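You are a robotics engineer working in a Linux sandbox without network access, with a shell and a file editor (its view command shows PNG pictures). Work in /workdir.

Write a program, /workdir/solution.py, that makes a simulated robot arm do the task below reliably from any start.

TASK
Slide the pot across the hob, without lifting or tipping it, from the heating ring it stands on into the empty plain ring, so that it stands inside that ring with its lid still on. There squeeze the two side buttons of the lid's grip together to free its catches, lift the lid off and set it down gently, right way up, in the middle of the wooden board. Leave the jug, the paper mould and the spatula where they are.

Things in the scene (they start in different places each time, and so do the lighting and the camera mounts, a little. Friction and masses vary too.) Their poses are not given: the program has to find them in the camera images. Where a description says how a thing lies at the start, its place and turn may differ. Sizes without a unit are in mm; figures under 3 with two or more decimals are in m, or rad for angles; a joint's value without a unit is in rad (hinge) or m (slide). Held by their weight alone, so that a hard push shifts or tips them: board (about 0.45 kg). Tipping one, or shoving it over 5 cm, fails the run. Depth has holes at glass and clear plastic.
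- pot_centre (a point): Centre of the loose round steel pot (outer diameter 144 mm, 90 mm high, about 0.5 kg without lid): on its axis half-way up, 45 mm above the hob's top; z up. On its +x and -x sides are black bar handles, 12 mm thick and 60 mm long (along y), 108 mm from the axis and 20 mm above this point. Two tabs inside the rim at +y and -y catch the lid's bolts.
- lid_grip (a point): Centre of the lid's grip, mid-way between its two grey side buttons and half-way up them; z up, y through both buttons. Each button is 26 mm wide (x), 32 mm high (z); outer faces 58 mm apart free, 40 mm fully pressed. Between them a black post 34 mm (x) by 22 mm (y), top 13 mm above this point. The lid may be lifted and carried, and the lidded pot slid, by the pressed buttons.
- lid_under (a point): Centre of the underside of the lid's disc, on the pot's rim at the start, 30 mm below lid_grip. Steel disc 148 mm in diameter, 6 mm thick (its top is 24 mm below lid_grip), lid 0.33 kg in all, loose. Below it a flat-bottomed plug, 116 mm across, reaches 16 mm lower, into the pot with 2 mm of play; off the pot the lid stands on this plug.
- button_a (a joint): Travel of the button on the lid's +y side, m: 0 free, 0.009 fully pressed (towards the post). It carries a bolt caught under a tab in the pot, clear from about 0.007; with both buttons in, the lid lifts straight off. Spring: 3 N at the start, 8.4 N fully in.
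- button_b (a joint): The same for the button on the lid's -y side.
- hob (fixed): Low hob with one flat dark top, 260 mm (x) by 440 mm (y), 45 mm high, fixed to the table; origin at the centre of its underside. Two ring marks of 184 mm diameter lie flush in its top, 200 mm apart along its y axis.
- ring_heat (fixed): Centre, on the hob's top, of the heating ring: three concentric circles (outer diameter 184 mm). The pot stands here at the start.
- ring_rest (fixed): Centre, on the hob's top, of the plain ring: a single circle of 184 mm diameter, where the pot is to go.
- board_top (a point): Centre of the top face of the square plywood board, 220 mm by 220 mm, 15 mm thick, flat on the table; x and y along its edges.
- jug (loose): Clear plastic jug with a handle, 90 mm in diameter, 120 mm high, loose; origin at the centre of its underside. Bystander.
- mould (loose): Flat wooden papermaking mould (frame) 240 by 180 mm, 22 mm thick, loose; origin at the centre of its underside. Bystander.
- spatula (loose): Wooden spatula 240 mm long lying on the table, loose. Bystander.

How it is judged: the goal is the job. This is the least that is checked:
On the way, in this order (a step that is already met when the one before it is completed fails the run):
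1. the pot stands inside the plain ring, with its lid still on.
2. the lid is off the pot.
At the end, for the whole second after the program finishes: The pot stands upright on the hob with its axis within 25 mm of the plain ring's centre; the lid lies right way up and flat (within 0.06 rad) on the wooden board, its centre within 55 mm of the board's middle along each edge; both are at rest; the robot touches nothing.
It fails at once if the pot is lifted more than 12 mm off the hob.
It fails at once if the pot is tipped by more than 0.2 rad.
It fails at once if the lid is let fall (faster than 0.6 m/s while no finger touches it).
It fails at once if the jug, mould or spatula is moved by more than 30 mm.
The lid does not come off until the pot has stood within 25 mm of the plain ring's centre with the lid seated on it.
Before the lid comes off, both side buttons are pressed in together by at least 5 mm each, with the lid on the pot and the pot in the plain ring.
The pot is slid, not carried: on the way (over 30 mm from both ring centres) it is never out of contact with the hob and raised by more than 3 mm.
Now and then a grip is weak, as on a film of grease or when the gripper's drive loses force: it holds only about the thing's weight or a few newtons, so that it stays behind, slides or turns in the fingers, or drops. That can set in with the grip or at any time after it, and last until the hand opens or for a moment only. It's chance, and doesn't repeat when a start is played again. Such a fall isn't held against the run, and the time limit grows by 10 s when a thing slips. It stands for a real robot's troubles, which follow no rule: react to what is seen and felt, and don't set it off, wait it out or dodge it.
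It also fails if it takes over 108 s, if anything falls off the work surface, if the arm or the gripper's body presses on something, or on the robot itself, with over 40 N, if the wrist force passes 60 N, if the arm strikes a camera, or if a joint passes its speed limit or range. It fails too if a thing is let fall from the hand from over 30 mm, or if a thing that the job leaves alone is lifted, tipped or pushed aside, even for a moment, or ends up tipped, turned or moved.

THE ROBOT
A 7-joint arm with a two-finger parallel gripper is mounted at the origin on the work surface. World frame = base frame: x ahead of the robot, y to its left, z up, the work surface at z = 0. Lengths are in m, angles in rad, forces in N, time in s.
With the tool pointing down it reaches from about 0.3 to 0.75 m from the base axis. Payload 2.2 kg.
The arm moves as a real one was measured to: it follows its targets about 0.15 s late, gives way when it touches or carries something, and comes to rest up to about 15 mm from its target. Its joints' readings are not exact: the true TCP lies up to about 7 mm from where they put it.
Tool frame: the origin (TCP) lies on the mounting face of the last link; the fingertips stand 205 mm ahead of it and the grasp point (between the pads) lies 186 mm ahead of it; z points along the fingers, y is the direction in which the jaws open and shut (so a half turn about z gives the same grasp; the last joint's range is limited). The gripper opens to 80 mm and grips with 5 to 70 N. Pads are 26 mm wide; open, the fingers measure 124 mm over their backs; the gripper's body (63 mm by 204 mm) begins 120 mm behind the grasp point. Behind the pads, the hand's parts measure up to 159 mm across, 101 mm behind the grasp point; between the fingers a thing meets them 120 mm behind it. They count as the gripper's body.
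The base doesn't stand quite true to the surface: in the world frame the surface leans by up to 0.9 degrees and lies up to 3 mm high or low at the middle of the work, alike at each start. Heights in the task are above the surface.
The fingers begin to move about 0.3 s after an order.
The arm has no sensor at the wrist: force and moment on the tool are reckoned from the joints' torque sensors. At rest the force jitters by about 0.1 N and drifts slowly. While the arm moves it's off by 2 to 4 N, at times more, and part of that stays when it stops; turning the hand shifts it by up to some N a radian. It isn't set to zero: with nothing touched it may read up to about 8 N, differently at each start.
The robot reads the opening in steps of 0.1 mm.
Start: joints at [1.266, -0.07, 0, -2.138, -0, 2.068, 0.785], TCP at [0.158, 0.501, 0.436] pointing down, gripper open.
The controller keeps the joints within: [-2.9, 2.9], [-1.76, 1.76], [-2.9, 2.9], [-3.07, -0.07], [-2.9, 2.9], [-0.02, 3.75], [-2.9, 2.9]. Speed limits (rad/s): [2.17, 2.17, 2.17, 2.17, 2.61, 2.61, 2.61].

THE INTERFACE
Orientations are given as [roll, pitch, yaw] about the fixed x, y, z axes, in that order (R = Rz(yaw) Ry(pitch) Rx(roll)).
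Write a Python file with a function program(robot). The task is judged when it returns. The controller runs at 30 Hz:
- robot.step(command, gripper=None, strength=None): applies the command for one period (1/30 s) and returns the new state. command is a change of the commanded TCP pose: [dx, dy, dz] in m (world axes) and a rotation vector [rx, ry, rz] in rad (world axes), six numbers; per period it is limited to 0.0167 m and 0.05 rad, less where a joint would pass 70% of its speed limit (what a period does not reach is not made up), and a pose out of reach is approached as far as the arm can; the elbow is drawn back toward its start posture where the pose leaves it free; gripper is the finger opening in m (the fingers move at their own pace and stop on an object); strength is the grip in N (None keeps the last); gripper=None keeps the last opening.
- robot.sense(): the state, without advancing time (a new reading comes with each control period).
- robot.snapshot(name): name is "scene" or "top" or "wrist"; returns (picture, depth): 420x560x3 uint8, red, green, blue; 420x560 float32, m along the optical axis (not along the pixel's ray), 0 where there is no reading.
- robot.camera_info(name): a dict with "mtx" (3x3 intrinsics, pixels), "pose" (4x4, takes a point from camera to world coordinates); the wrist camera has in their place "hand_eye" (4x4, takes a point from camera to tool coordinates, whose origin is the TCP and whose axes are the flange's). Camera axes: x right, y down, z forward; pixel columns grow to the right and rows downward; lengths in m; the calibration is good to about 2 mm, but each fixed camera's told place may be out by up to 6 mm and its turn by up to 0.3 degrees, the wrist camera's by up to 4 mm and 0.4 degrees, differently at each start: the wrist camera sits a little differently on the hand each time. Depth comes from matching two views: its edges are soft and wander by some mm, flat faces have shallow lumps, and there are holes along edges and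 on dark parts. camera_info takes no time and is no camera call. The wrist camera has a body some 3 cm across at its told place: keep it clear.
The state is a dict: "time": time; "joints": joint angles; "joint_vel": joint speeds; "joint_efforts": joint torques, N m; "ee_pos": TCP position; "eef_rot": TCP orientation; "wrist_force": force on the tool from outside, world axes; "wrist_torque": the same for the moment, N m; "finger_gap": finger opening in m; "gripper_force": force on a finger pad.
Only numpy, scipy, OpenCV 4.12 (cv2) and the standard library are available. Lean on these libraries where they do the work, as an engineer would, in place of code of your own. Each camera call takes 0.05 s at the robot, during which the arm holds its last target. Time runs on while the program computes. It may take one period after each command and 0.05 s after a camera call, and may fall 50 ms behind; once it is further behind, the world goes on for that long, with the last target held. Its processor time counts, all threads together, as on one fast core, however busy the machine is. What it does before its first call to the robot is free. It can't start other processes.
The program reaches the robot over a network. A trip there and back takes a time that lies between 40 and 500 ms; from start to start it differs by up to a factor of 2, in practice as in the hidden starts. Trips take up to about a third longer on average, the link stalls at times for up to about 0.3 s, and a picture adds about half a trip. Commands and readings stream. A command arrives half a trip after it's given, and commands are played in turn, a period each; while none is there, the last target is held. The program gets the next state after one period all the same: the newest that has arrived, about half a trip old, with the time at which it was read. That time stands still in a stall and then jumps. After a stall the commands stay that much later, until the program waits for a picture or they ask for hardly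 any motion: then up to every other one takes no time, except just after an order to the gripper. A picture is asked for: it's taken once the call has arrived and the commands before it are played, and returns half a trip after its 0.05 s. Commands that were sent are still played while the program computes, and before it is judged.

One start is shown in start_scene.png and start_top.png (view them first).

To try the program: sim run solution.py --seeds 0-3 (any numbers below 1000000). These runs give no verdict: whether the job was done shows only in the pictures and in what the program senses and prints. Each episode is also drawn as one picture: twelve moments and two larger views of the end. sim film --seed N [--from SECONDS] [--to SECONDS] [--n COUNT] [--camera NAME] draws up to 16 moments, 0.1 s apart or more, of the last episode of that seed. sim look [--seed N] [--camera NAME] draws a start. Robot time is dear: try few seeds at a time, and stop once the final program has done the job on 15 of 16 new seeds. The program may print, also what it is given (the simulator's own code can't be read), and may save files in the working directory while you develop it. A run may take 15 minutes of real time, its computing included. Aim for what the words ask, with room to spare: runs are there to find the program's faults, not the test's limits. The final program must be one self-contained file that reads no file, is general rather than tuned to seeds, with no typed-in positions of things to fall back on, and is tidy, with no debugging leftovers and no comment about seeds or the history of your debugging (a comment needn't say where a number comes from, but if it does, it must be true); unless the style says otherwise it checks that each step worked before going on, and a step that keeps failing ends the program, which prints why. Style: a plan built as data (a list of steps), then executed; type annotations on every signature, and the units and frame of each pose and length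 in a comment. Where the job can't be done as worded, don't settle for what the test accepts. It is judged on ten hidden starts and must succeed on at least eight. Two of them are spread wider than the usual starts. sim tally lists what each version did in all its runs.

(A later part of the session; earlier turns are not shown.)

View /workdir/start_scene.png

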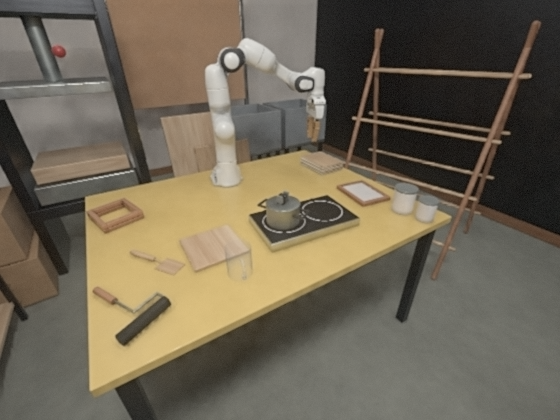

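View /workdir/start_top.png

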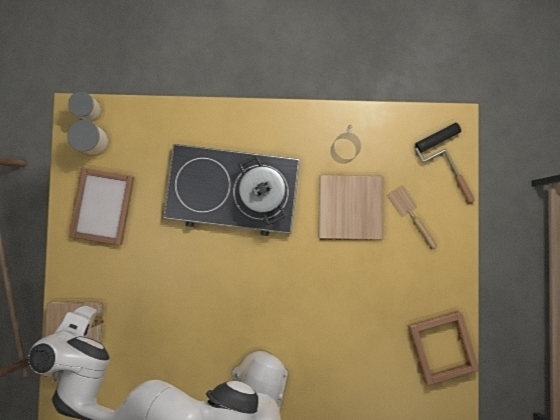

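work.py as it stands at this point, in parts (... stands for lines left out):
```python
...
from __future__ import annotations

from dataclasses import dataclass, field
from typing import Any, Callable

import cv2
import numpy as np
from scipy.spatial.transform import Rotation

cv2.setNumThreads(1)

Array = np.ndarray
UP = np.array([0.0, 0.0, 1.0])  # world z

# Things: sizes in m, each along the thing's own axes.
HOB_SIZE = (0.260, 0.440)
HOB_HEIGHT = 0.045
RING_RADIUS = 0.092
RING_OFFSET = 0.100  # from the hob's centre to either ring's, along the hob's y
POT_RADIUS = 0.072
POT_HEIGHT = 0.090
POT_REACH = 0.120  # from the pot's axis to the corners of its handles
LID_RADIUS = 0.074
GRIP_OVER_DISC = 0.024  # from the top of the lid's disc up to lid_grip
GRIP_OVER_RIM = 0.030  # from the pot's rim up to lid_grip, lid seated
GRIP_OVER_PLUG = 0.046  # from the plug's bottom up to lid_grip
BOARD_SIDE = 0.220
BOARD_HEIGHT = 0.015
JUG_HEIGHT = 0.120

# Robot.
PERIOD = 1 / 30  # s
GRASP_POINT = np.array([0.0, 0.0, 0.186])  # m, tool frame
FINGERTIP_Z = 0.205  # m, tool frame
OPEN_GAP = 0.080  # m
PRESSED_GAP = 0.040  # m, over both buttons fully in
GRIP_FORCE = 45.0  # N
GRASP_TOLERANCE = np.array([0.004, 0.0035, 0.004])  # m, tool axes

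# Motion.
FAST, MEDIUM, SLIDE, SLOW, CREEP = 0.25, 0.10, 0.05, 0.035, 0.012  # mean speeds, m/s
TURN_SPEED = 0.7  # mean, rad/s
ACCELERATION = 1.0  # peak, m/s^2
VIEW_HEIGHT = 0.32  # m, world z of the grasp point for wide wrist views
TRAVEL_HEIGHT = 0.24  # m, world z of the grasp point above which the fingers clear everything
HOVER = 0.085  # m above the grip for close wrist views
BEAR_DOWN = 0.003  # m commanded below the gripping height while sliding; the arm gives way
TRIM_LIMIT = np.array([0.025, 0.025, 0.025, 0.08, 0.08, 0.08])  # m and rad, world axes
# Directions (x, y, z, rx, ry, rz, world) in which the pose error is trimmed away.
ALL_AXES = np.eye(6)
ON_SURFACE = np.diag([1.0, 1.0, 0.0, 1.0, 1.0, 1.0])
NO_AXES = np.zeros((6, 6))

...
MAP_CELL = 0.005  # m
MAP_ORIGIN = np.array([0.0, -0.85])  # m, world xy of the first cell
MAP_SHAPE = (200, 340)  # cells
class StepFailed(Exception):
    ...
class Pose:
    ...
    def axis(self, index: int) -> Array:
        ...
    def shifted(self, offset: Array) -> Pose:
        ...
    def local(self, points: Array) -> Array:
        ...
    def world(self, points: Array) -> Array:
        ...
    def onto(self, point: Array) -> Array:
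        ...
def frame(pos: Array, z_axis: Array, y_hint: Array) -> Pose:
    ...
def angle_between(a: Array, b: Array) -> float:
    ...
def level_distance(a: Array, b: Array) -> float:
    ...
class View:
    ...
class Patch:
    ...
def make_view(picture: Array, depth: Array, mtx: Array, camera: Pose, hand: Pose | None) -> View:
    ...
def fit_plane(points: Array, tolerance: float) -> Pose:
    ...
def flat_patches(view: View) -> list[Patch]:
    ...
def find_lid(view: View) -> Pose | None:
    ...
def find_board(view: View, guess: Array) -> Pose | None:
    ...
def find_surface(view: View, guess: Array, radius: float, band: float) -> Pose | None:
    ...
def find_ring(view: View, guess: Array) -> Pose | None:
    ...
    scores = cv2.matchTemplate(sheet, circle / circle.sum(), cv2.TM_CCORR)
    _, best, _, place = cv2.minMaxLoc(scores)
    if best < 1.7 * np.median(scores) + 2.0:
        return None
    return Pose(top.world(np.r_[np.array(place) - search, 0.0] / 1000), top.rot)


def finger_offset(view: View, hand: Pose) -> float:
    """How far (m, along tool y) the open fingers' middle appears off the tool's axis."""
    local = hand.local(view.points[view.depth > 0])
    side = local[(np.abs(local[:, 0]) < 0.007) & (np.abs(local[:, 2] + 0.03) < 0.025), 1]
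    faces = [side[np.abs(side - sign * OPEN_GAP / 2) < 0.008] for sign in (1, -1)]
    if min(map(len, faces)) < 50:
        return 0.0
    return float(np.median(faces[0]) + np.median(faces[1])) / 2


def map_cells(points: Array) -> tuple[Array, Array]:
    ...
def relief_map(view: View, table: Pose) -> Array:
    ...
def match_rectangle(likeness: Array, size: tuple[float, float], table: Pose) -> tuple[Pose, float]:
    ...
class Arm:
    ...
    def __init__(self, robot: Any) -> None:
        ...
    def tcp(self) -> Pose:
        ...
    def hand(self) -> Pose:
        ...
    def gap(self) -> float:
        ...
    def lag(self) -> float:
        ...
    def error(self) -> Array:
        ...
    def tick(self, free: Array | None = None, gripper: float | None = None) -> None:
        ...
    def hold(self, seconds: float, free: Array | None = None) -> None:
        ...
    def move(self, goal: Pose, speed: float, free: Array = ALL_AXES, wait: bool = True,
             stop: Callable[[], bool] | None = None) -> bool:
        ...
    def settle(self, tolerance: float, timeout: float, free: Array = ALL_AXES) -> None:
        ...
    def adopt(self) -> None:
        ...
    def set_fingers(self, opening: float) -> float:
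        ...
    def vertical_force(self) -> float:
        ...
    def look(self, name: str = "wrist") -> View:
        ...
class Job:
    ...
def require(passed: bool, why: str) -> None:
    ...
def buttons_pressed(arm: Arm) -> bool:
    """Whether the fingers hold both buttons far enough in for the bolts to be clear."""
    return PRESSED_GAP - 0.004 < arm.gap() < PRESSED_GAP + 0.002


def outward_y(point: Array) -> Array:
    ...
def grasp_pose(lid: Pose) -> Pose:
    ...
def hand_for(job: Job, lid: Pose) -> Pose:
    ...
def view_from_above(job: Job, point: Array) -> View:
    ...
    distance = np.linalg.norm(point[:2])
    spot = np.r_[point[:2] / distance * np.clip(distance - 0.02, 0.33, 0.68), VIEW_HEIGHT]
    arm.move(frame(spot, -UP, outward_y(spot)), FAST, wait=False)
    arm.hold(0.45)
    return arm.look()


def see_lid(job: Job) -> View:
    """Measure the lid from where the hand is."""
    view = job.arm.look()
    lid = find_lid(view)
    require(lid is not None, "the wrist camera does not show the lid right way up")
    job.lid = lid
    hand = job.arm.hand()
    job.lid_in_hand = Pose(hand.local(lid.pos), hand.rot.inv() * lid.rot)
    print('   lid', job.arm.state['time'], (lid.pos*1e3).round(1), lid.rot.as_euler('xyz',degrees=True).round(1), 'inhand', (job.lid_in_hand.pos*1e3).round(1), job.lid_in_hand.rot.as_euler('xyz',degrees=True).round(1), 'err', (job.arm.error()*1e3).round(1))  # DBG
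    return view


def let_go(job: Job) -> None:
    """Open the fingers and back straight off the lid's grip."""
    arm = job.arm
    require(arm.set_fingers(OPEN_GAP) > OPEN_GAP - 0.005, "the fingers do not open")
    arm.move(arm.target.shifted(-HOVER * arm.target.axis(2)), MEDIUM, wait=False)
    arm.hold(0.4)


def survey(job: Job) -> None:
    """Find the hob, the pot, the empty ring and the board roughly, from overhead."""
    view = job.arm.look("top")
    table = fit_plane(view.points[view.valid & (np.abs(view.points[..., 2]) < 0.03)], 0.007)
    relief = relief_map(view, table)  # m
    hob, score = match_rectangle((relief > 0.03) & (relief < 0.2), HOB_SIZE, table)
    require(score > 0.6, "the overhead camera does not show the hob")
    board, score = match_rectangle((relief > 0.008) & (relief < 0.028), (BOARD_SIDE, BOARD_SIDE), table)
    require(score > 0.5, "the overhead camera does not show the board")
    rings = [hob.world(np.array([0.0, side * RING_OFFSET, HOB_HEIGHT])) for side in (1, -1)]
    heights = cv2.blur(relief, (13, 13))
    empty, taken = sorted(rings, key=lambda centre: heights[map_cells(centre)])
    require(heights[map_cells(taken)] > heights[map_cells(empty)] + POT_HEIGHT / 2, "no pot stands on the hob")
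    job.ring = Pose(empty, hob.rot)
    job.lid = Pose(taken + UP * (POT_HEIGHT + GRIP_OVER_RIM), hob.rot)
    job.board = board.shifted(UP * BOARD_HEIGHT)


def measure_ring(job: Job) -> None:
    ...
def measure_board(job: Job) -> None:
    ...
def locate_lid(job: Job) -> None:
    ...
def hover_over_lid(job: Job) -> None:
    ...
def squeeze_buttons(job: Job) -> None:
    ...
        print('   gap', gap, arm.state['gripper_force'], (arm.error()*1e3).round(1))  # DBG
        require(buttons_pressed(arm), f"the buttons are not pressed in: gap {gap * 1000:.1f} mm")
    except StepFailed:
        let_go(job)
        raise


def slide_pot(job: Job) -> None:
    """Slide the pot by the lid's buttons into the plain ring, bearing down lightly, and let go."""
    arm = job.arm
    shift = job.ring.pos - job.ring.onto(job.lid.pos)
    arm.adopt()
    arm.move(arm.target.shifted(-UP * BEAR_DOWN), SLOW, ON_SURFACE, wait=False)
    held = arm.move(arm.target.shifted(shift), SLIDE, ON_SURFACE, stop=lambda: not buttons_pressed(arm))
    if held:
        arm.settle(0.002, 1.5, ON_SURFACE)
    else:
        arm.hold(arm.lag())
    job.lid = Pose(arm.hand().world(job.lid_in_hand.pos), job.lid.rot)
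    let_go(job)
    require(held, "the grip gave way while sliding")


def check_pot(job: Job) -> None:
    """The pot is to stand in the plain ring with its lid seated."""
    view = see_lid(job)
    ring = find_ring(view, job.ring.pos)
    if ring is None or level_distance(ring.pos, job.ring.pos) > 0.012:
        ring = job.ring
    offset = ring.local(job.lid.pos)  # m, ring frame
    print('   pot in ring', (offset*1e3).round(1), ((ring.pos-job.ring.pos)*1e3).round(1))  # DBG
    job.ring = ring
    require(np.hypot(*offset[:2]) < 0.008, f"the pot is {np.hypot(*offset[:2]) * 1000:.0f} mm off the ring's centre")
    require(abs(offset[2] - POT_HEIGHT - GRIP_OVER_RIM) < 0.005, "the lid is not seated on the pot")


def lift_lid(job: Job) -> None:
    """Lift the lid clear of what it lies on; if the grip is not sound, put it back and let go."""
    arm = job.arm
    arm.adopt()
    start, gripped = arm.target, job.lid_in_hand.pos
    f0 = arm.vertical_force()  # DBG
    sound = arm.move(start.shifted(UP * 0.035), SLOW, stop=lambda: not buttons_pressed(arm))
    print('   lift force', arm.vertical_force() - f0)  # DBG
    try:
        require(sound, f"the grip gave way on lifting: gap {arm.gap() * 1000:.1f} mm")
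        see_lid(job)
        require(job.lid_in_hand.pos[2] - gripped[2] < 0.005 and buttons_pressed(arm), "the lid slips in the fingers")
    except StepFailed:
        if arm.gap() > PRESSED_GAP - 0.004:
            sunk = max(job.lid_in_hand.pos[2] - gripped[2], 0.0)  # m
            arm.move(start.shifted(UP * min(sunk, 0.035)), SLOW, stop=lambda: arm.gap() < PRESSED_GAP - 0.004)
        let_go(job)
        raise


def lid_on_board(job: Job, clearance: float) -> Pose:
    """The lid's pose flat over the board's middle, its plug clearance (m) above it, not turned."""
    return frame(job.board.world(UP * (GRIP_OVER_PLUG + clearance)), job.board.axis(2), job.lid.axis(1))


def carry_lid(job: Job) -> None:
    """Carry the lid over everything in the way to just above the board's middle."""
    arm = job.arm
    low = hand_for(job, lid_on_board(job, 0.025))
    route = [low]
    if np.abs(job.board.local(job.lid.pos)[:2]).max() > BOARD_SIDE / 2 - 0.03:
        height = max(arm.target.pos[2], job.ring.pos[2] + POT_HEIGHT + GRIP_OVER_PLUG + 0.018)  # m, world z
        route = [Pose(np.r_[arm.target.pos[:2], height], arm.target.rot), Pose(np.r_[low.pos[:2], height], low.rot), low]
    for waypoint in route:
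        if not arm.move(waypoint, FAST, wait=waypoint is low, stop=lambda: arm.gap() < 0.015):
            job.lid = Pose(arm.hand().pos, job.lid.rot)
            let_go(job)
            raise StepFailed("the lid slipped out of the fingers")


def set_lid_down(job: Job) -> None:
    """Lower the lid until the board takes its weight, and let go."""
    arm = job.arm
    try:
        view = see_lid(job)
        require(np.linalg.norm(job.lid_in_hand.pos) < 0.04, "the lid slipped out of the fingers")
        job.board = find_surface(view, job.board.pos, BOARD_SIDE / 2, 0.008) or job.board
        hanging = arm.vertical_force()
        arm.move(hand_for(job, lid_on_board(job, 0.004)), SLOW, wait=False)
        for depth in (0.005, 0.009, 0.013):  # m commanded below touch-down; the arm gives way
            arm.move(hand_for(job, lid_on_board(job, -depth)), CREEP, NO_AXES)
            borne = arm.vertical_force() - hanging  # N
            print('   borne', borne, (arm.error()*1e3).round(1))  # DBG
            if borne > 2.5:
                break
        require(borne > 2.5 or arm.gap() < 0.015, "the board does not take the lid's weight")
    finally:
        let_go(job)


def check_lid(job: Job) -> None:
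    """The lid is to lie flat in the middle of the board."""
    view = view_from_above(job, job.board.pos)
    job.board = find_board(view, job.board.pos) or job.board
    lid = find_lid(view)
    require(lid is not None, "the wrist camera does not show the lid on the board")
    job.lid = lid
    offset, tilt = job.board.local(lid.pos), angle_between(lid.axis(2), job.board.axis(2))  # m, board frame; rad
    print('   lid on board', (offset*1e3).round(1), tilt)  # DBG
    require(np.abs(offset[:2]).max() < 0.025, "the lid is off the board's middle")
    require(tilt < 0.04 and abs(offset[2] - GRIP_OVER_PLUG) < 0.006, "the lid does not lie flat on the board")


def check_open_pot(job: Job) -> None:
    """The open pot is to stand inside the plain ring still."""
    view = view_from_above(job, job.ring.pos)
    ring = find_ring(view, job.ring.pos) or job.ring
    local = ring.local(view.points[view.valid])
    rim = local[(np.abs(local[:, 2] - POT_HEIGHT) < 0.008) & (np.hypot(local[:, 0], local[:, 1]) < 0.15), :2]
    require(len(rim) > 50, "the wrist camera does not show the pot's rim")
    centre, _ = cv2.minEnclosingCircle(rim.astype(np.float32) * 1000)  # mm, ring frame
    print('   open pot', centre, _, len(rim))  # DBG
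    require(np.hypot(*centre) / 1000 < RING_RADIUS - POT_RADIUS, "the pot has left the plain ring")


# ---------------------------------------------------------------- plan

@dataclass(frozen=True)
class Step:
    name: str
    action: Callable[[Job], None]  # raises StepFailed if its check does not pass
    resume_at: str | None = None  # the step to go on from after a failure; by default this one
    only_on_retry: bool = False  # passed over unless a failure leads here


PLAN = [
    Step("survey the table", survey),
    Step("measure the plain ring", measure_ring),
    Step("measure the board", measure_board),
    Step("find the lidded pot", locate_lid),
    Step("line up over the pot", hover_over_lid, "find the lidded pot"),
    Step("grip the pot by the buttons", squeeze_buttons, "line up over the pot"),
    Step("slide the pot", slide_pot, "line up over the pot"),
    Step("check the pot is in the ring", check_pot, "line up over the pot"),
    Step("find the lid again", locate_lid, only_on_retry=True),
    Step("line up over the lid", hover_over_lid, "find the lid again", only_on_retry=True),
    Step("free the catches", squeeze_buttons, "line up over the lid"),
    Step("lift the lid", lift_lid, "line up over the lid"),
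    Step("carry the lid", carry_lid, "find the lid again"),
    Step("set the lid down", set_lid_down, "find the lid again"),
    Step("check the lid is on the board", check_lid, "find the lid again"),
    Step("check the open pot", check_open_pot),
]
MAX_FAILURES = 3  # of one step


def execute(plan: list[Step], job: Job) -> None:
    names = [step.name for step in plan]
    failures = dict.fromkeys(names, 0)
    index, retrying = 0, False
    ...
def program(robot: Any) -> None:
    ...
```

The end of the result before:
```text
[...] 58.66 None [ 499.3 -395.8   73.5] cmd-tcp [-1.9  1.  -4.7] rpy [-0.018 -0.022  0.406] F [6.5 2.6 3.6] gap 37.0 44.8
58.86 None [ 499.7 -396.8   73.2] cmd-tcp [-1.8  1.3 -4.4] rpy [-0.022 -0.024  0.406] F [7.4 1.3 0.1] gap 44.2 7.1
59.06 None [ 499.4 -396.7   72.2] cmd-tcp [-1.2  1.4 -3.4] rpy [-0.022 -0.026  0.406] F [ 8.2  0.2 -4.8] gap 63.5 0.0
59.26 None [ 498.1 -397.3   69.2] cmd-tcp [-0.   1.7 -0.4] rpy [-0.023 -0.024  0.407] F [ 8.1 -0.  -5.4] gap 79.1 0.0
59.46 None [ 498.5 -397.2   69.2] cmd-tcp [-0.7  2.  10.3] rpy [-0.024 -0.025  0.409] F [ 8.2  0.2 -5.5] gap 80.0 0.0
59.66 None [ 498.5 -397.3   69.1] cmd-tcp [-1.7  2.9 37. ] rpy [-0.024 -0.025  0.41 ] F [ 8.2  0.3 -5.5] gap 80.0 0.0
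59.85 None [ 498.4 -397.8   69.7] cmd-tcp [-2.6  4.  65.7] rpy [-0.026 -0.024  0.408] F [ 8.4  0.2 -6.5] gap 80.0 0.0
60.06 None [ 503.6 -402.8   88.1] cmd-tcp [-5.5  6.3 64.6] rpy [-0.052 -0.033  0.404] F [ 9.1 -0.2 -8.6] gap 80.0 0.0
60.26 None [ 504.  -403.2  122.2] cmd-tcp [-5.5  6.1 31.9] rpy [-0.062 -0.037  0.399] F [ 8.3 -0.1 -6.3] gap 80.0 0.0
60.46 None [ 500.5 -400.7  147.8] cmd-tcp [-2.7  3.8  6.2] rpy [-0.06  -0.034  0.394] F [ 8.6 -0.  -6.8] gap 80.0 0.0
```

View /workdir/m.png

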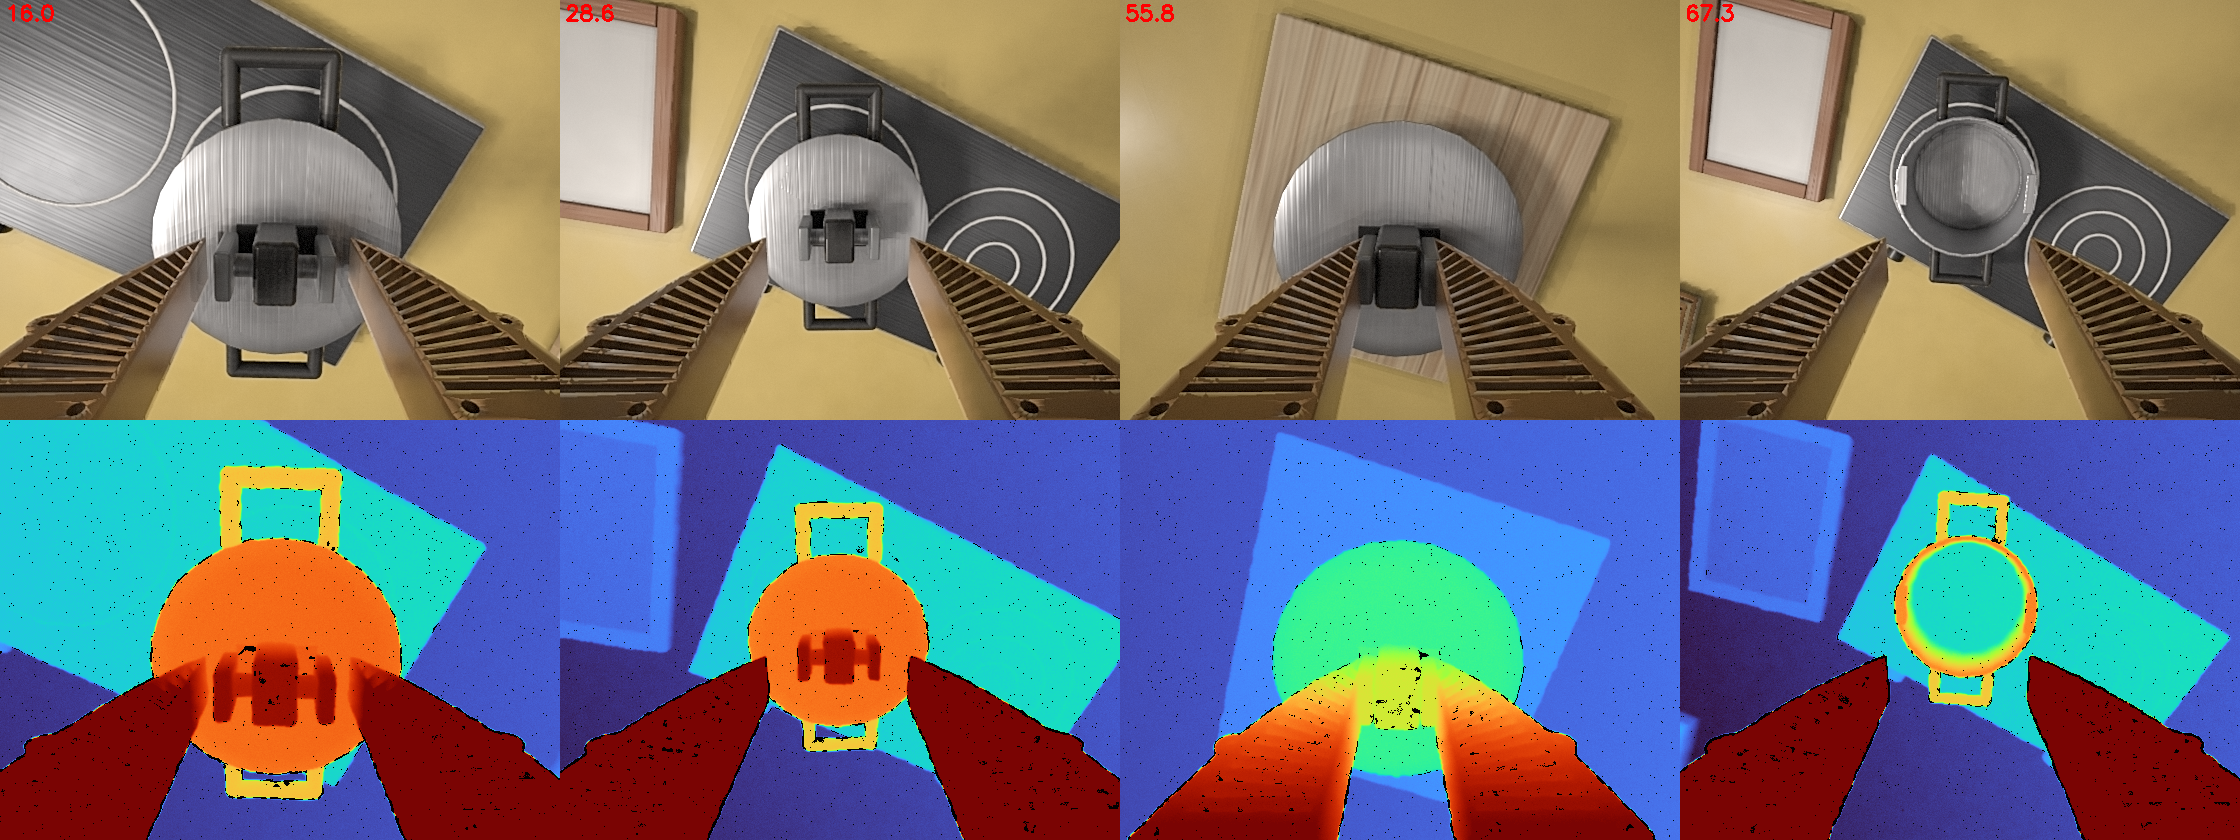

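```bash
cd /workdir; python3 - <<'E'
s=open('work.py').read()
def rep(a,b):
    global s
    assert s.count(a)==1,a
    s=s.replace(a,b)
def between(a,b,new):
    global s
    i=s.index(a);j=s.index(b,i)
    s=s[:i]+new+s[j:]
rep("from scipy.spatial","from scipy.optimize import least_squares\nfrom scipy.spatial")
rep("POT_REACH = 0.120  # from the pot's axis to the corners of its handles\n","")
rep("JUG_HEIGHT = 0.120\n","")
rep("FINGERTIP_Z = 0.205  # m, tool frame\n","")
rep("PRESSED_GAP = 0.040  # m, over both buttons fully in\n","PRESSED_GAP = (0.033, 0.041)  # m, range with both buttons fully in; the pads give a little\nEMPTY_GAP = 0.012  # m, below which nothing is between the fingers\n")
rep("return PRESSED_GAP - 0.004 < arm.gap() < PRESSED_GAP + 0.002","return PRESSED_GAP[0] < arm.gap() < PRESSED_GAP[1]")
rep("FAST, MEDIUM, SLIDE, SLOW, CREEP = 0.25, 0.10, 0.05, 0.035, 0.012","FAST, MEDIUM, SLIDE, SLOW, CREEP = 0.25, 0.07, 0.05, 0.035, 0.012")
rep('''def finger_offset(''','''def find_rim(view: View, ring: Pose) -> Array | None:
    """The axis (m, xy in the ring's frame) of the open pot standing near the ring."""
    local = ring.local(view.points[view.valid])
    rim = local[(np.abs(local[:, 2] - POT_HEIGHT) < 0.008) & (np.hypot(local[:, 0], local[:, 1]) < 0.13), :2]
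    if len(rim) < 200:
        return None
    return least_squares(lambda centre: np.linalg.norm(rim - centre, axis=1) - POT_RADIUS, np.zeros(2),
                         loss="cauchy", f_scale=0.004).x


def finger_offset(''')
between("def see_lid(","def survey(",'''def note_lid(job: Job, view: View) -> bool:
    """Update the lid's pose from a wrist view just taken; False if it does not show the lid."""
    lid, hand = find_lid(view), job.arm.hand()
    if lid is not None:
        job.lid, job.lid_in_hand = lid, Pose(hand.local(lid.pos), hand.rot.inv() * lid.rot)
        print('   lid', job.arm.state['time'], (lid.pos*1e3).round(1), lid.rot.as_euler('xyz',degrees=True).round(1), 'inhand', (job.lid_in_hand.pos*1e3).round(1), job.lid_in_hand.rot.as_euler('xyz',degrees=True).round(1), 'err', (job.arm.error()*1e3).round(1))  # DBG
    return lid is not None


def see_lid(job: Job) -> View:
    """Measure the lid from where the hand is."""
    view = job.arm.look()
    require(note_lid(job, view), "the wrist camera does not show the lid right way up")
    return view


def see_pot_in_ring(job: Job) -> Array:
    """Measure lid and plain ring in one view; returns lid_grip's place (m, ring frame)."""
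    ring = find_ring(see_lid(job), job.ring.pos)
    print('   ring again', ring and ((ring.pos-job.ring.pos)*1e3).round(1))  # DBG
    if ring is not None and level_distance(ring.pos, job.ring.pos) < 0.015:
        job.ring = ring
    print('   pot in ring', (job.ring.local(job.lid.pos)*1e3).round(1))  # DBG
    return job.ring.local(job.lid.pos)


def let_go(job: Job) -> None:
    """Open the fingers and back straight off the lid's grip."""
    arm = job.arm
    require(arm.set_fingers(OPEN_GAP) > OPEN_GAP - 0.005, "the fingers do not open")
    arm.move(arm.target.shifted(-HOVER * arm.target.axis(2)), MEDIUM, wait=False)
    arm.hold(0.3)


''')
between("def slide_pot(","def lid_on_board(",'''def slide_pot(job: Job) -> None:
    """Slide the pot by the lid's buttons into the plain ring, bearing down lightly, and let go."""
    arm = job.arm
    arm.adopt()
    arm.move(arm.target.shifted(-UP * BEAR_DOWN), SLOW, ON_SURFACE, wait=False)
    try:
        for _ in range(3):
            shift = job.ring.pos - job.ring.onto(job.lid.pos)
            held = arm.move(arm.target.shifted(shift), SLIDE, ON_SURFACE, stop=lambda: not buttons_pressed(arm))
            if not held:
                arm.hold(arm.lag())
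            job.lid = Pose(arm.hand().world(job.lid_in_hand.pos), job.lid.rot)
            require(held, "the grip gave way while sliding")
            if np.hypot(*see_pot_in_ring(job)[:2]) < 0.005:
                break
            require(abs(job.lid_in_hand.pos[0]) < 0.012, "the buttons slip in the fingers")
    finally:
        let_go(job)


def check_pot(job: Job) -> None:
    """The pot is to stand in the plain ring with its lid seated."""
    x, y, z = see_pot_in_ring(job)  # m, ring frame
    require(np.hypot(x, y) < 0.010, f"the pot is {np.hypot(x, y) * 1000:.0f} mm off the ring's centre")
    require(abs(z - POT_HEIGHT - GRIP_OVER_RIM) < 0.005, "the lid is not seated on the pot")


def lift_lid(job: Job) -> None:
    """Lift the lid clear of what it lies on; if the grip is not sound, put it back and let go."""
    arm = job.arm
    arm.adopt()
    start, gripped = arm.target, job.lid_in_hand.pos
    if not arm.move(start.shifted(UP * LIFT), SLOW, stop=lambda: not buttons_pressed(arm)):
        arm.hold(0.3)
    seen = note_lid(job, arm.look())
    sunk = float(np.clip(job.lid_in_hand.pos[2] - gripped[2], 0.0, LIFT))  # m, along the fingers
    gap = arm.gap()
    if seen and sunk < 0.005 and buttons_pressed(arm):
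        return
    if gap > EMPTY_GAP:
        arm.move(start.shifted(UP * sunk), SLOW, stop=lambda: arm.gap() < EMPTY_GAP)
    let_go(job)
    raise StepFailed(f"the grip is not sound: gap {gap * 1000:.1f} mm, lid {sunk * 1000:.0f} mm lower in the fingers")


''')
rep("BEAR_DOWN =","LIFT = 0.045  # m, first lift of the lid, which takes its plug out of the pot\nBEAR_DOWN =")
rep("GRIP_OVER_PLUG + 0.018)","GRIP_OVER_PLUG + 0.028)")
rep("stop=lambda: arm.gap() < 0.015):","stop=lambda: arm.gap() < EMPTY_GAP):")
between("def set_lid_down(","def check_lid(",'''def set_lid_down(job: Job) -> None:
    """Lower the lid until the board takes its weight, and let go."""
    arm = job.arm
    view = arm.look()
    note_lid(job, view)
    try:
        require(arm.gap() > EMPTY_GAP and np.linalg.norm(job.lid_in_hand.pos) < 0.04,
                "the lid slipped out of the fingers")
        job.board = find_surface(view, job.board.pos, BOARD_SIDE / 2, 0.008) or job.board
        hanging = arm.vertical_force()
        arm.move(hand_for(job, lid_on_board(job, 0.010)), SLOW, wait=False)
        for depth in (0.001, 0.005, 0.010, 0.016):  # m commanded below touch-down; the arm gives way
            arm.move(hand_for(job, lid_on_board(job, -depth)), CREEP, NO_AXES)
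            require(arm.gap() > EMPTY_GAP, "the lid slipped out of the fingers")
            print('   borne', arm.state['wrist_force'][2] - hanging, (arm.error()*1e3).round(1))  # DBG
            if arm.vertical_force() - hanging > TOUCH_DOWN_FORCE:
                return
        raise StepFailed("the board was not felt taking the lid's weight")
    finally:
        let_go(job)


''')
rep("GRASP_TOLERANCE =","TOUCH_DOWN_FORCE = 4.0  # N, world z: the lid's weight and a little more\nGRASP_TOLERANCE =")
between("    ring = find_ring(view, job.ring.pos) or job.ring\n","\n\n# ---",'''    centre = find_rim(view, find_ring(view, job.ring.pos) or job.ring)
    require(centre is not None, "the wrist camera does not show the pot's rim")
    print('   open pot', (centre*1e3).round(1))  # DBG
    require(np.hypot(*centre) < RING_RADIUS - POT_RADIUS, "the pot has left the plain ring")
''')
rep('set_lid_down, "find the lid again")','set_lid_down, "check the lid is on the board")')
rep("MAX_FAILURES = 3","MAX_FAILURES = 4")
open('work.py','w').write(s)
E
cat work.py logw.py > dev.py; sim run dev.py --seeds 1-4
```

```text
seed 1: ran (57.98 s, 1.02 s of it while the program computed)
  peaks (forces smoothed over 0.04 s; joint_speed as a share of its limit): {'wrist_N': 5.11, 'joint_speed': 0.38}
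  printed:
      0.0 s  survey the table
      0.5 s  measure the plain ring
       ring [641.2 286.9  48.3] [0.         0.00244443 0.        ] 0.5610999999999999
      3.9 s  measure the board
       board [ 560.  -290.    13.2] [ 565.9 -308.9   25.7]
      7.4 s  find the lidded pot
     10.3 s  line up over the pot
       lid 13.1917 [672.1  87.  169.9] [ -1.1  -1.  -15.6] inhand [-2.  -0.6 89.4] [-179.7    0.4    0.9] err [-2.9  0.3 -2.1  2.  -8.3 -0.4]
     13.2 s  grip the pot by the buttons
       lid 17.275 [674.9  88.  171.1] [ -1.   -0.1 -14.7] inhand [ 3.2 -1.4  0.4] [-179.9   -1.    -1.4] err [ 0.7 -0.5 -0.6  1.   0.8  8.5]
       gap 0.036736 44.99838575720787 [ 0.4 -0.3 -0.9  1.5  1.8  8.1]
     18.9 s  slide the pot
       lid 24.5917 [640.4 282.4 168.7] [ -0.7  -0.5 -19. ] inhand [-0.1  0.   0.6] [-180.    -1.4    3. ] err [-2.5  3.8 -3.5 -1.4 11.4 -1.4]
       ring again [1. 2. 0.]
       pot in ring [ -0.2  -8.7 120.2]
       lid 26.325 [639.1 288.2 168.7] [ -0.7  -0.4 -14.6] inhand [1.1 0.3 0.6] [-179.5   -1.    -1.4] err [ 1.7  3.9 -3.5  2.2  3.8 -1.2]
       ring again [ 1.  -1.   0.1]
       pot in ring [ -2.3  -1.8 120.2]
     29.2 s  check the pot is in the ring
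       lid 29.9083 [638.5 287.9 168.5] [ -0.8  -1.1 -16.5] inhand [-2.8  7.3 78.5] [-179.4   -0.2    0.3] err [-3.5 -1.7  3.8  5.  -0.3  0.6]
       ring again [ 1.  -1.   0.3]
       pot in ring [ -3.9  -1.1 119.9]
     29.9 s  free the catches
       lid 34.6583 [642.1 288.  169.2] [ -0.7  -0.  -14.5] inhand [ 2.   0.2 -2.2] [-179.9   -1.    -2.5] err [-1.8 -0.9  2.5  0.   0.4  9.2]
       gap 0.036736 44.97025564312935 [-1.5 -0.5  2.1 -0.3  0.7  9.6]
     36.2 s  lift the lid
       lid 38.8667 [634.1 286.8 207.5] [ -0.5  -0.7 -14.3] inhand [-2.1 -0.1 -1.3] [-180.    -0.6   -2.9] err [ 3.9  2.4  6.2 -2.2  6.   1.8]
     38.9 s  carry the lid
     43.1 s  set the lid down
       lid 43.7667 [ 575.3 -316.    93.4] [ -0.1  -0.7 -15.2] inhand [-1.9  0.2 -1.4] [-179.9   -0.7   -0.7] err [ -9.7   8.5   3.3 -19.2   7.5 -20.8]
       borne 3.4965572372067624 [ -1.2   2.8  -2.7 -14.    9.  -22.7]
       borne 6.2573740697224665 [ -1.2   2.5  -6.3 -14.4   8.9 -27.1]
     50.2 s  check the lid is on the board
       lid on board [-0.3 -5.5 46. ] 0.002180728310918488
     52.8 s  check the open pot
       open pot [-1.  -1.6]
    56.3 s: done, the pot is in the plain ring and its lid on the board.
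    log 441568
seed 2: ran (61.11 s, 1.0 s of it while the program computed)
  peaks (forces smoothed over 0.04 s; joint_speed as a share of its limit): {'wrist_N': 5.58, 'joint_speed': 0.41}
  printed:
      0.0 s  survey the table
      0.5 s  measure the plain ring
       ring [596.6 294.7  45.2] [ 0.         -0.00077034  0.        ] 0.5639000000000001
      3.8 s  measure the board
       board [ 560.  -315.    20.2] [ 546.9 -322.2   22.9]
      7.4 s  find the lidded pot
     10.2 s  line up over the pot
       lid 13.1333 [572.5  97.1 167.2] [-1.7  0.  26.7] inhand [-3.3 -2.8 89.2] [-179.9   -0.2   -0.5] err [-3.4 -0.3 -2.4 -1.2  2.2  1.2]
     13.1 s  grip the pot by the buttons
       lid 17.4917 [576.5 101.6 168.2] [-1.7  0.6 25.3] inhand [ 6.5 -2.3  0.5] [-179.9   -0.7    1.7] err [ 0.6  0.4 -0.6  1.   0.4 -4.8]
       lid 20.6917 [579.2 102.2 168.7] [-1.6  0.9 27.1] inhand [ 1.1  0.3 -0.1] [-179.6   -1.2   -2. ] err [-1.6 -0.3  0.6 -3.1 16.7  3. ]
       gap 0.036736 44.87741410732269 [-2.1 -0.4  0.2 -3.1 17.5  4.4]
     22.3 s  slide the pot
       lid 27.85 [592.8 289.6 166.5] [-1.5  0.2 22.9] inhand [-3.8 -0.3  0.4] [-179.6   -0.4    2.1] err [-0.4  3.7 -4.2  1.4 -3.9 -0.2]
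       ring again [1.  4.  0.6]
       pot in ring [ -2.6 -11.7 120.5]
       lid 29.5917 [596.5 299.1 166.5] [-1.6  0.3 25.9] inhand [-4.1  0.5  0.5] [-179.5   -0.5   -0.7] err [ 0.8  2.4 -4.3  3.2 -0.7 -2.6]
       ring again [1.  0.  0.1]
       pot in ring [  0.   -2.2 120.5]
     32.5 s  check the pot is in the ring
       lid 33.1917 [595.1 298.  166.1] [-1.6 -0.2 27. ] inhand [-11.4   1.6  78.5] [-1.79e+02 -1.00e-01 -1.80e+00] err [-3.6 -1.2  3.1 10.1  5.7 -3.1]
       ring again [ 1. -2. -0.]
       pot in ring [ -2.3  -1.3 120.3]
     33.2 s  free the catches
       lid 37.9083 [596.  300.7 166.6] [-1.5  0.6 26.4] inhand [ 1.3 -2.5 -1.3] [180.   -0.7   0.8] err [-0.9  0.2  1.8 -1.4 -2.3 -3.5]
       gap 0.036608 44.999838173389435 [-0.9  0.3  1.6 -2.4 -2.3 -2.6]
     39.5 s  lift the lid
       lid 42.1917 [592.9 295.6 203.4] [-1.5 -0.1 27.7] inhand [-0.7  0.2 -0.9] [179.9  -0.5  -0.6] err [ 2.5  1.7  8.1 -2.8  7.3  1.5]
     42.2 s  carry the lid
     46.5 s  set the lid down
       lid 47.225 [ 557.3 -327.1   89.8] [-0.6 -0.3 27.2] inhand [ 1.   0.2 -0.9] [179.9  -0.4   0.9] err [ -9.2   7.8   4.  -22.1   3.9 -18.5]
       borne 4.212042054626759 [ -2.6   3.8  -2.3 -14.1   6.6 -20. ]
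     52.5 s  check the lid is on the board
       lid on board [-7.  -1.3 46. ] 0.001588840059392445
     55.8 s  check the open pot
       open pot [ 2.3 -0.7]
    59.5 s: done, the pot is in the plain ring and its lid on the board.
    log 453001
seed 3: ran (62.34 s, 0.85 s of it while the program computed)
  peaks (forces smoothed over 0.04 s; joint_speed as a share of its limit): {'wrist_N': 5.52, 'joint_speed': 0.33}
  printed:
      0.0 s  survey the table
      0.5 s  measure the plain ring
       ring [585.8 259.4  49.1] [ 0.         -0.00048704  0.        ] 0.5388666666666666
      3.7 s  measure the board
       board [ 520.  -260.    21.4] [ 523.4 -263.8   25.8]
      6.9 s  find the lidded pot
      9.3 s  line up over the pot
       lid 12.15 [591.4  63.1 170.9] [ -1.2  -1.  -12.9] inhand [ 0.4 -1.2 88.6] [179.8   0.4  -1.3] err [-0.5  1.7 -1.9 -5.  -3.2  0.6]
     12.2 s  grip the pot by the buttons
       lid 16.1917 [597.   64.1 171.8] [ -1.    0.1 -10. ] inhand [ 5.8 -1.7  0.4] [-179.6   -1.1   -3. ] err [ 0.4 -0.7 -0.3  2.7  0.5  1.1]
       lid 19.3083 [600.   63.3 172.3] [ -0.9   0.4 -11.4] inhand [4.4 1.1 0.2] [-179.9   -1.     1.5] err [ 1.1 -1.1  0.4  3.8 10.4 -1.2]
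       lid 22.3 [604.3  61.7 172.1] [ -0.9   0.2 -11.1] inhand [4.4 0.7 1.2] [179.9   0.3   0.3] err [ -0.1   0.2  -0.   -2.4  -1.1 -10.8]
       gap 0.036095999999999996 44.98942583799362 [-0.7  0.  -0.2 -3.1 -1.1 -1.3]
     24.8 s  slide the pot
       lid 30.325 [579.3 255.6 169.7] [-0.7  0.3  4.3] inhand [-8.1  0.5  1.2] [179.9   0.4 -15.3] err [-0.9  4.8 -3.9 -1.8 -2.6  0.3]
       ring again [2.  1.  0.2]
       pot in ring [ -6.7  -6.8 120.4]
       lid 31.9417 [585.7 263.2 169.7] [-0.7  0.2 -3.9] inhand [-7.1  0.2  1.2] [-179.8    0.4   -7. ] err [ 2.2  2.2 -3.8  2.3 -4.3 -1.7]
       ring again [-0. -1.  0.]
       pot in ring [ -0.3   1.8 120.4]
     34.8 s  check the pot is in the ring
       lid 35.4417 [579.2 264.5 169.1] [ -0.8  -0.9 -11.9] inhand [-19.5   3.9  80.2] [-179.6    0.9    0.9] err [-3.7 -0.8  2.7  7.4  3.9  0.4]
       ring again [ 1.  -1.   0.1]
       pot in ring [ -7.9   4.  120. ]
     35.4 s  free the catches
       lid 40.125 [582.  265.3 169.7] [ -0.7  -0.  -10.6] inhand [ 2.8 -1.6 -0.1] [179.8  -1.2  -1.9] err [ 0.3  0.1  0.6 -4.4  6.4 10.3]
       gap 0.036736 44.97208312153816 [ 0.   0.2  0.3 -3.6  7.4  9.7]
     41.7 s  lift the lid
       lid 44.2417 [580.3 264.2 205.6] [-0.7 -0.4 -9.2] inhand [ 0.8 -0.3  0.4] [179.9  -0.9  -3.3] err [-0.3  0.3  8.9  1.4  1.4  1.3]
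     44.2 s  carry the lid
     48.1 s  set the lid down
       lid 48.7417 [ 532.  -267.2   94.6] [-0.8 -0.5 -7.7] inhand [ 1.2 -0.6  0.3] [179.9  -0.9  -3.6] err [ -8.5   5.5   2.2 -11.4   2.5 -22.7]
       borne 3.10401385305076 [ -2.3  -1.3  -2.6 -19.1  10.9   0.4]
       borne 6.778915784985403 [ -2.3  -1.6  -6.1 -20.5  10.9  -8.5]
     55.0 s  check the lid is on the board
       lid on board [-1.7 -2.7 45.8] 0.001968998489448849
     57.5 s  check the open pot
       open pot [-5.   2.1]
    60.7 s: done, the pot is in the plain ring and its lid on the board.
    log 466032
seed 4: ran (63.05 s, 1.1 s of it while the program computed)
  peaks (forces smoothed over 0.04 s; joint_speed as a share of its limit): {'wrist_N': 4.93, 'joint_speed': 0.4}
  printed:
      0.0 s  survey the table
      0.4 s  measure the plain ring
       ring [670.8 160.4  45.3] [ 0.         -0.00034784  0.        ] 0.46666666666666673
      4.0 s  measure the board
       board [ 495.  -375.    16.9] [ 504.4 -380.    22.2]
      7.2 s  find the lidded pot
      9.6 s  line up over the pot
       lid 12.4667 [649.6 -31.9 167.8] [-1.6  0.3 25.7] inhand [-5.6 -4.6 88. ] [179.9  -0.    2.3] err [-6.3  1.7 -1.5 -0.3 -0.5 -1.1]
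     12.5 s  grip the pot by the buttons
       lid 15.4833 [657.7 -25.8 168.6] [-1.5  1.1 26.9] inhand [10.9 -1.7  1.2] [-179.8   -0.9   -1.7] err [ 1.1  0.  -1.2  0.5  3.7  6.8]
       lid 18.4 [659.8 -26.  168.9] [-1.4  1.5 26.1] inhand [5.1 2.5 0.7] [-1.8e+02 -5.0e-01  1.0e-01] err [ 3.5  0.3 -0.  -1.4  1.6 12. ]
       lid 20.8667 [663.6 -23.6 168.7] [-1.5  1.4 26.9] inhand [ 3.9 -1.2  1. ] [179.9   0.2  -0.6] err [-0.9  0.3  0.1  0.2 -0.5 -3.9]
       gap 0.036351999999999995 44.99886095523834 [-1.1  0.4 -0.3  1.2 -1.3 -4.3]
     22.4 s  slide the pot
       lid 27.4417 [662.2 150.  166.5] [-1.4  0.8 20.6] inhand [-7.1 -0.   1.5] [-179.8    0.8    5.8] err [-0.4  4.3 -3.4  0.1 -2.5  0.4]
       ring again [2.  1.  0.5]
       pot in ring [ -9.3 -13.8 120.5]
       lid 28.9083 [670.9 164.9 166.4] [-1.2  1.1 36.3] inhand [-6.3  0.2  1.5] [179.9   0.9  -9.8] err [ 2.4  0.9 -3.4  0.7 -3.4 -2.5]
       ring again [-0.  -1.   0.1]
       pot in ring [ -0.5   2.1 120.5]
     31.6 s  check the pot is in the ring
       lid 32.175 [666.9 160.4 166. ] [-1.4  0.1 27.3] inhand [-16.5   0.7  81.2] [-179.7    1.7   -0.9] err [-2.6  0.1  2.6  6.7 -0.3 -0.7]
       ring again [ 1. -2.  0.]
       pot in ring [ -5.5  -0.7 120.1]
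     32.2 s  free the catches
       lid 35.975 [673.7 166.7 166. ] [-1.4  0.9 26.9] inhand [ 9.6 -2.4  1.4] [-180.    -1.3    0.6] err [ 0.6  0.2 -0.3 -3.5  7.3 -3. ]
       lid 38.9083 [678.6 168.2 166.4] [-1.4  1.  27.2] inhand [5.  1.3 0.5] [179.8  -0.   -0.2] err [ 0.2 -0.3 -0.  -3.7 -3.7 -2.4]
       lid 40.3417 [682.1 169.9 166.4] [-1.4  1.2 27.3] inhand [3.4 0.2 0.7] [ 1.798e+02 -1.000e-01 -3.000e-01] err [-0.3 -0.4  0.2 -3.4 -3.   4.2]
       gap 0.036095999999999996 44.99845504760742 [-0.4 -0.5 -0.1 -3.2 -3.7  4.2]
     41.8 s  lift the lid
       lid 44.1917 [676.2 165.6 204.3] [-0.9  1.4 46.3] inhand [-7.8  0.5  1.2] [179.8   0.2 -19.4] err [-4.  -1.   7.2  1.4 -1.7  1.5]
     44.2 s  carry the lid
     48.2 s  set the lid down
       lid 48.7333 [ 509.5 -385.8   89.4] [-0.9  0.4 45.6] inhand [-9.4  0.6  1.2] [ 1.798e+02  1.000e-01 -1.750e+01] err [ -6.5   6.7   3.8 -11.6   4.6 -20.7]
       borne 3.5260136733340905 [ -0.7  -0.2  -3.4 -12.2  10.1 -18.4]
       borne 5.9361086672296235 [ -1.2  -0.9  -6.  -12.4  11.  -22.4]
     54.9 s  check the lid is on the board
       lid on board [-5.3 -6.7 46. ] 0.002896770410735704
     58.2 s  check the open pot
       open pot [-4.8  0.5]
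    61.5 s: done, the pot is in the plain ring and its lid on the board.
    log 442626
seed 1 drawn, picture: /workdir/pics/film_8_1.png
seed 2 drawn, picture: /workdir/pics/film_8_2.png
seed 3 drawn, picture: /workdir/pics/film_8_3.png
seed 4 drawn, picture: /workdir/pics/film_8_4.png
4 run
```

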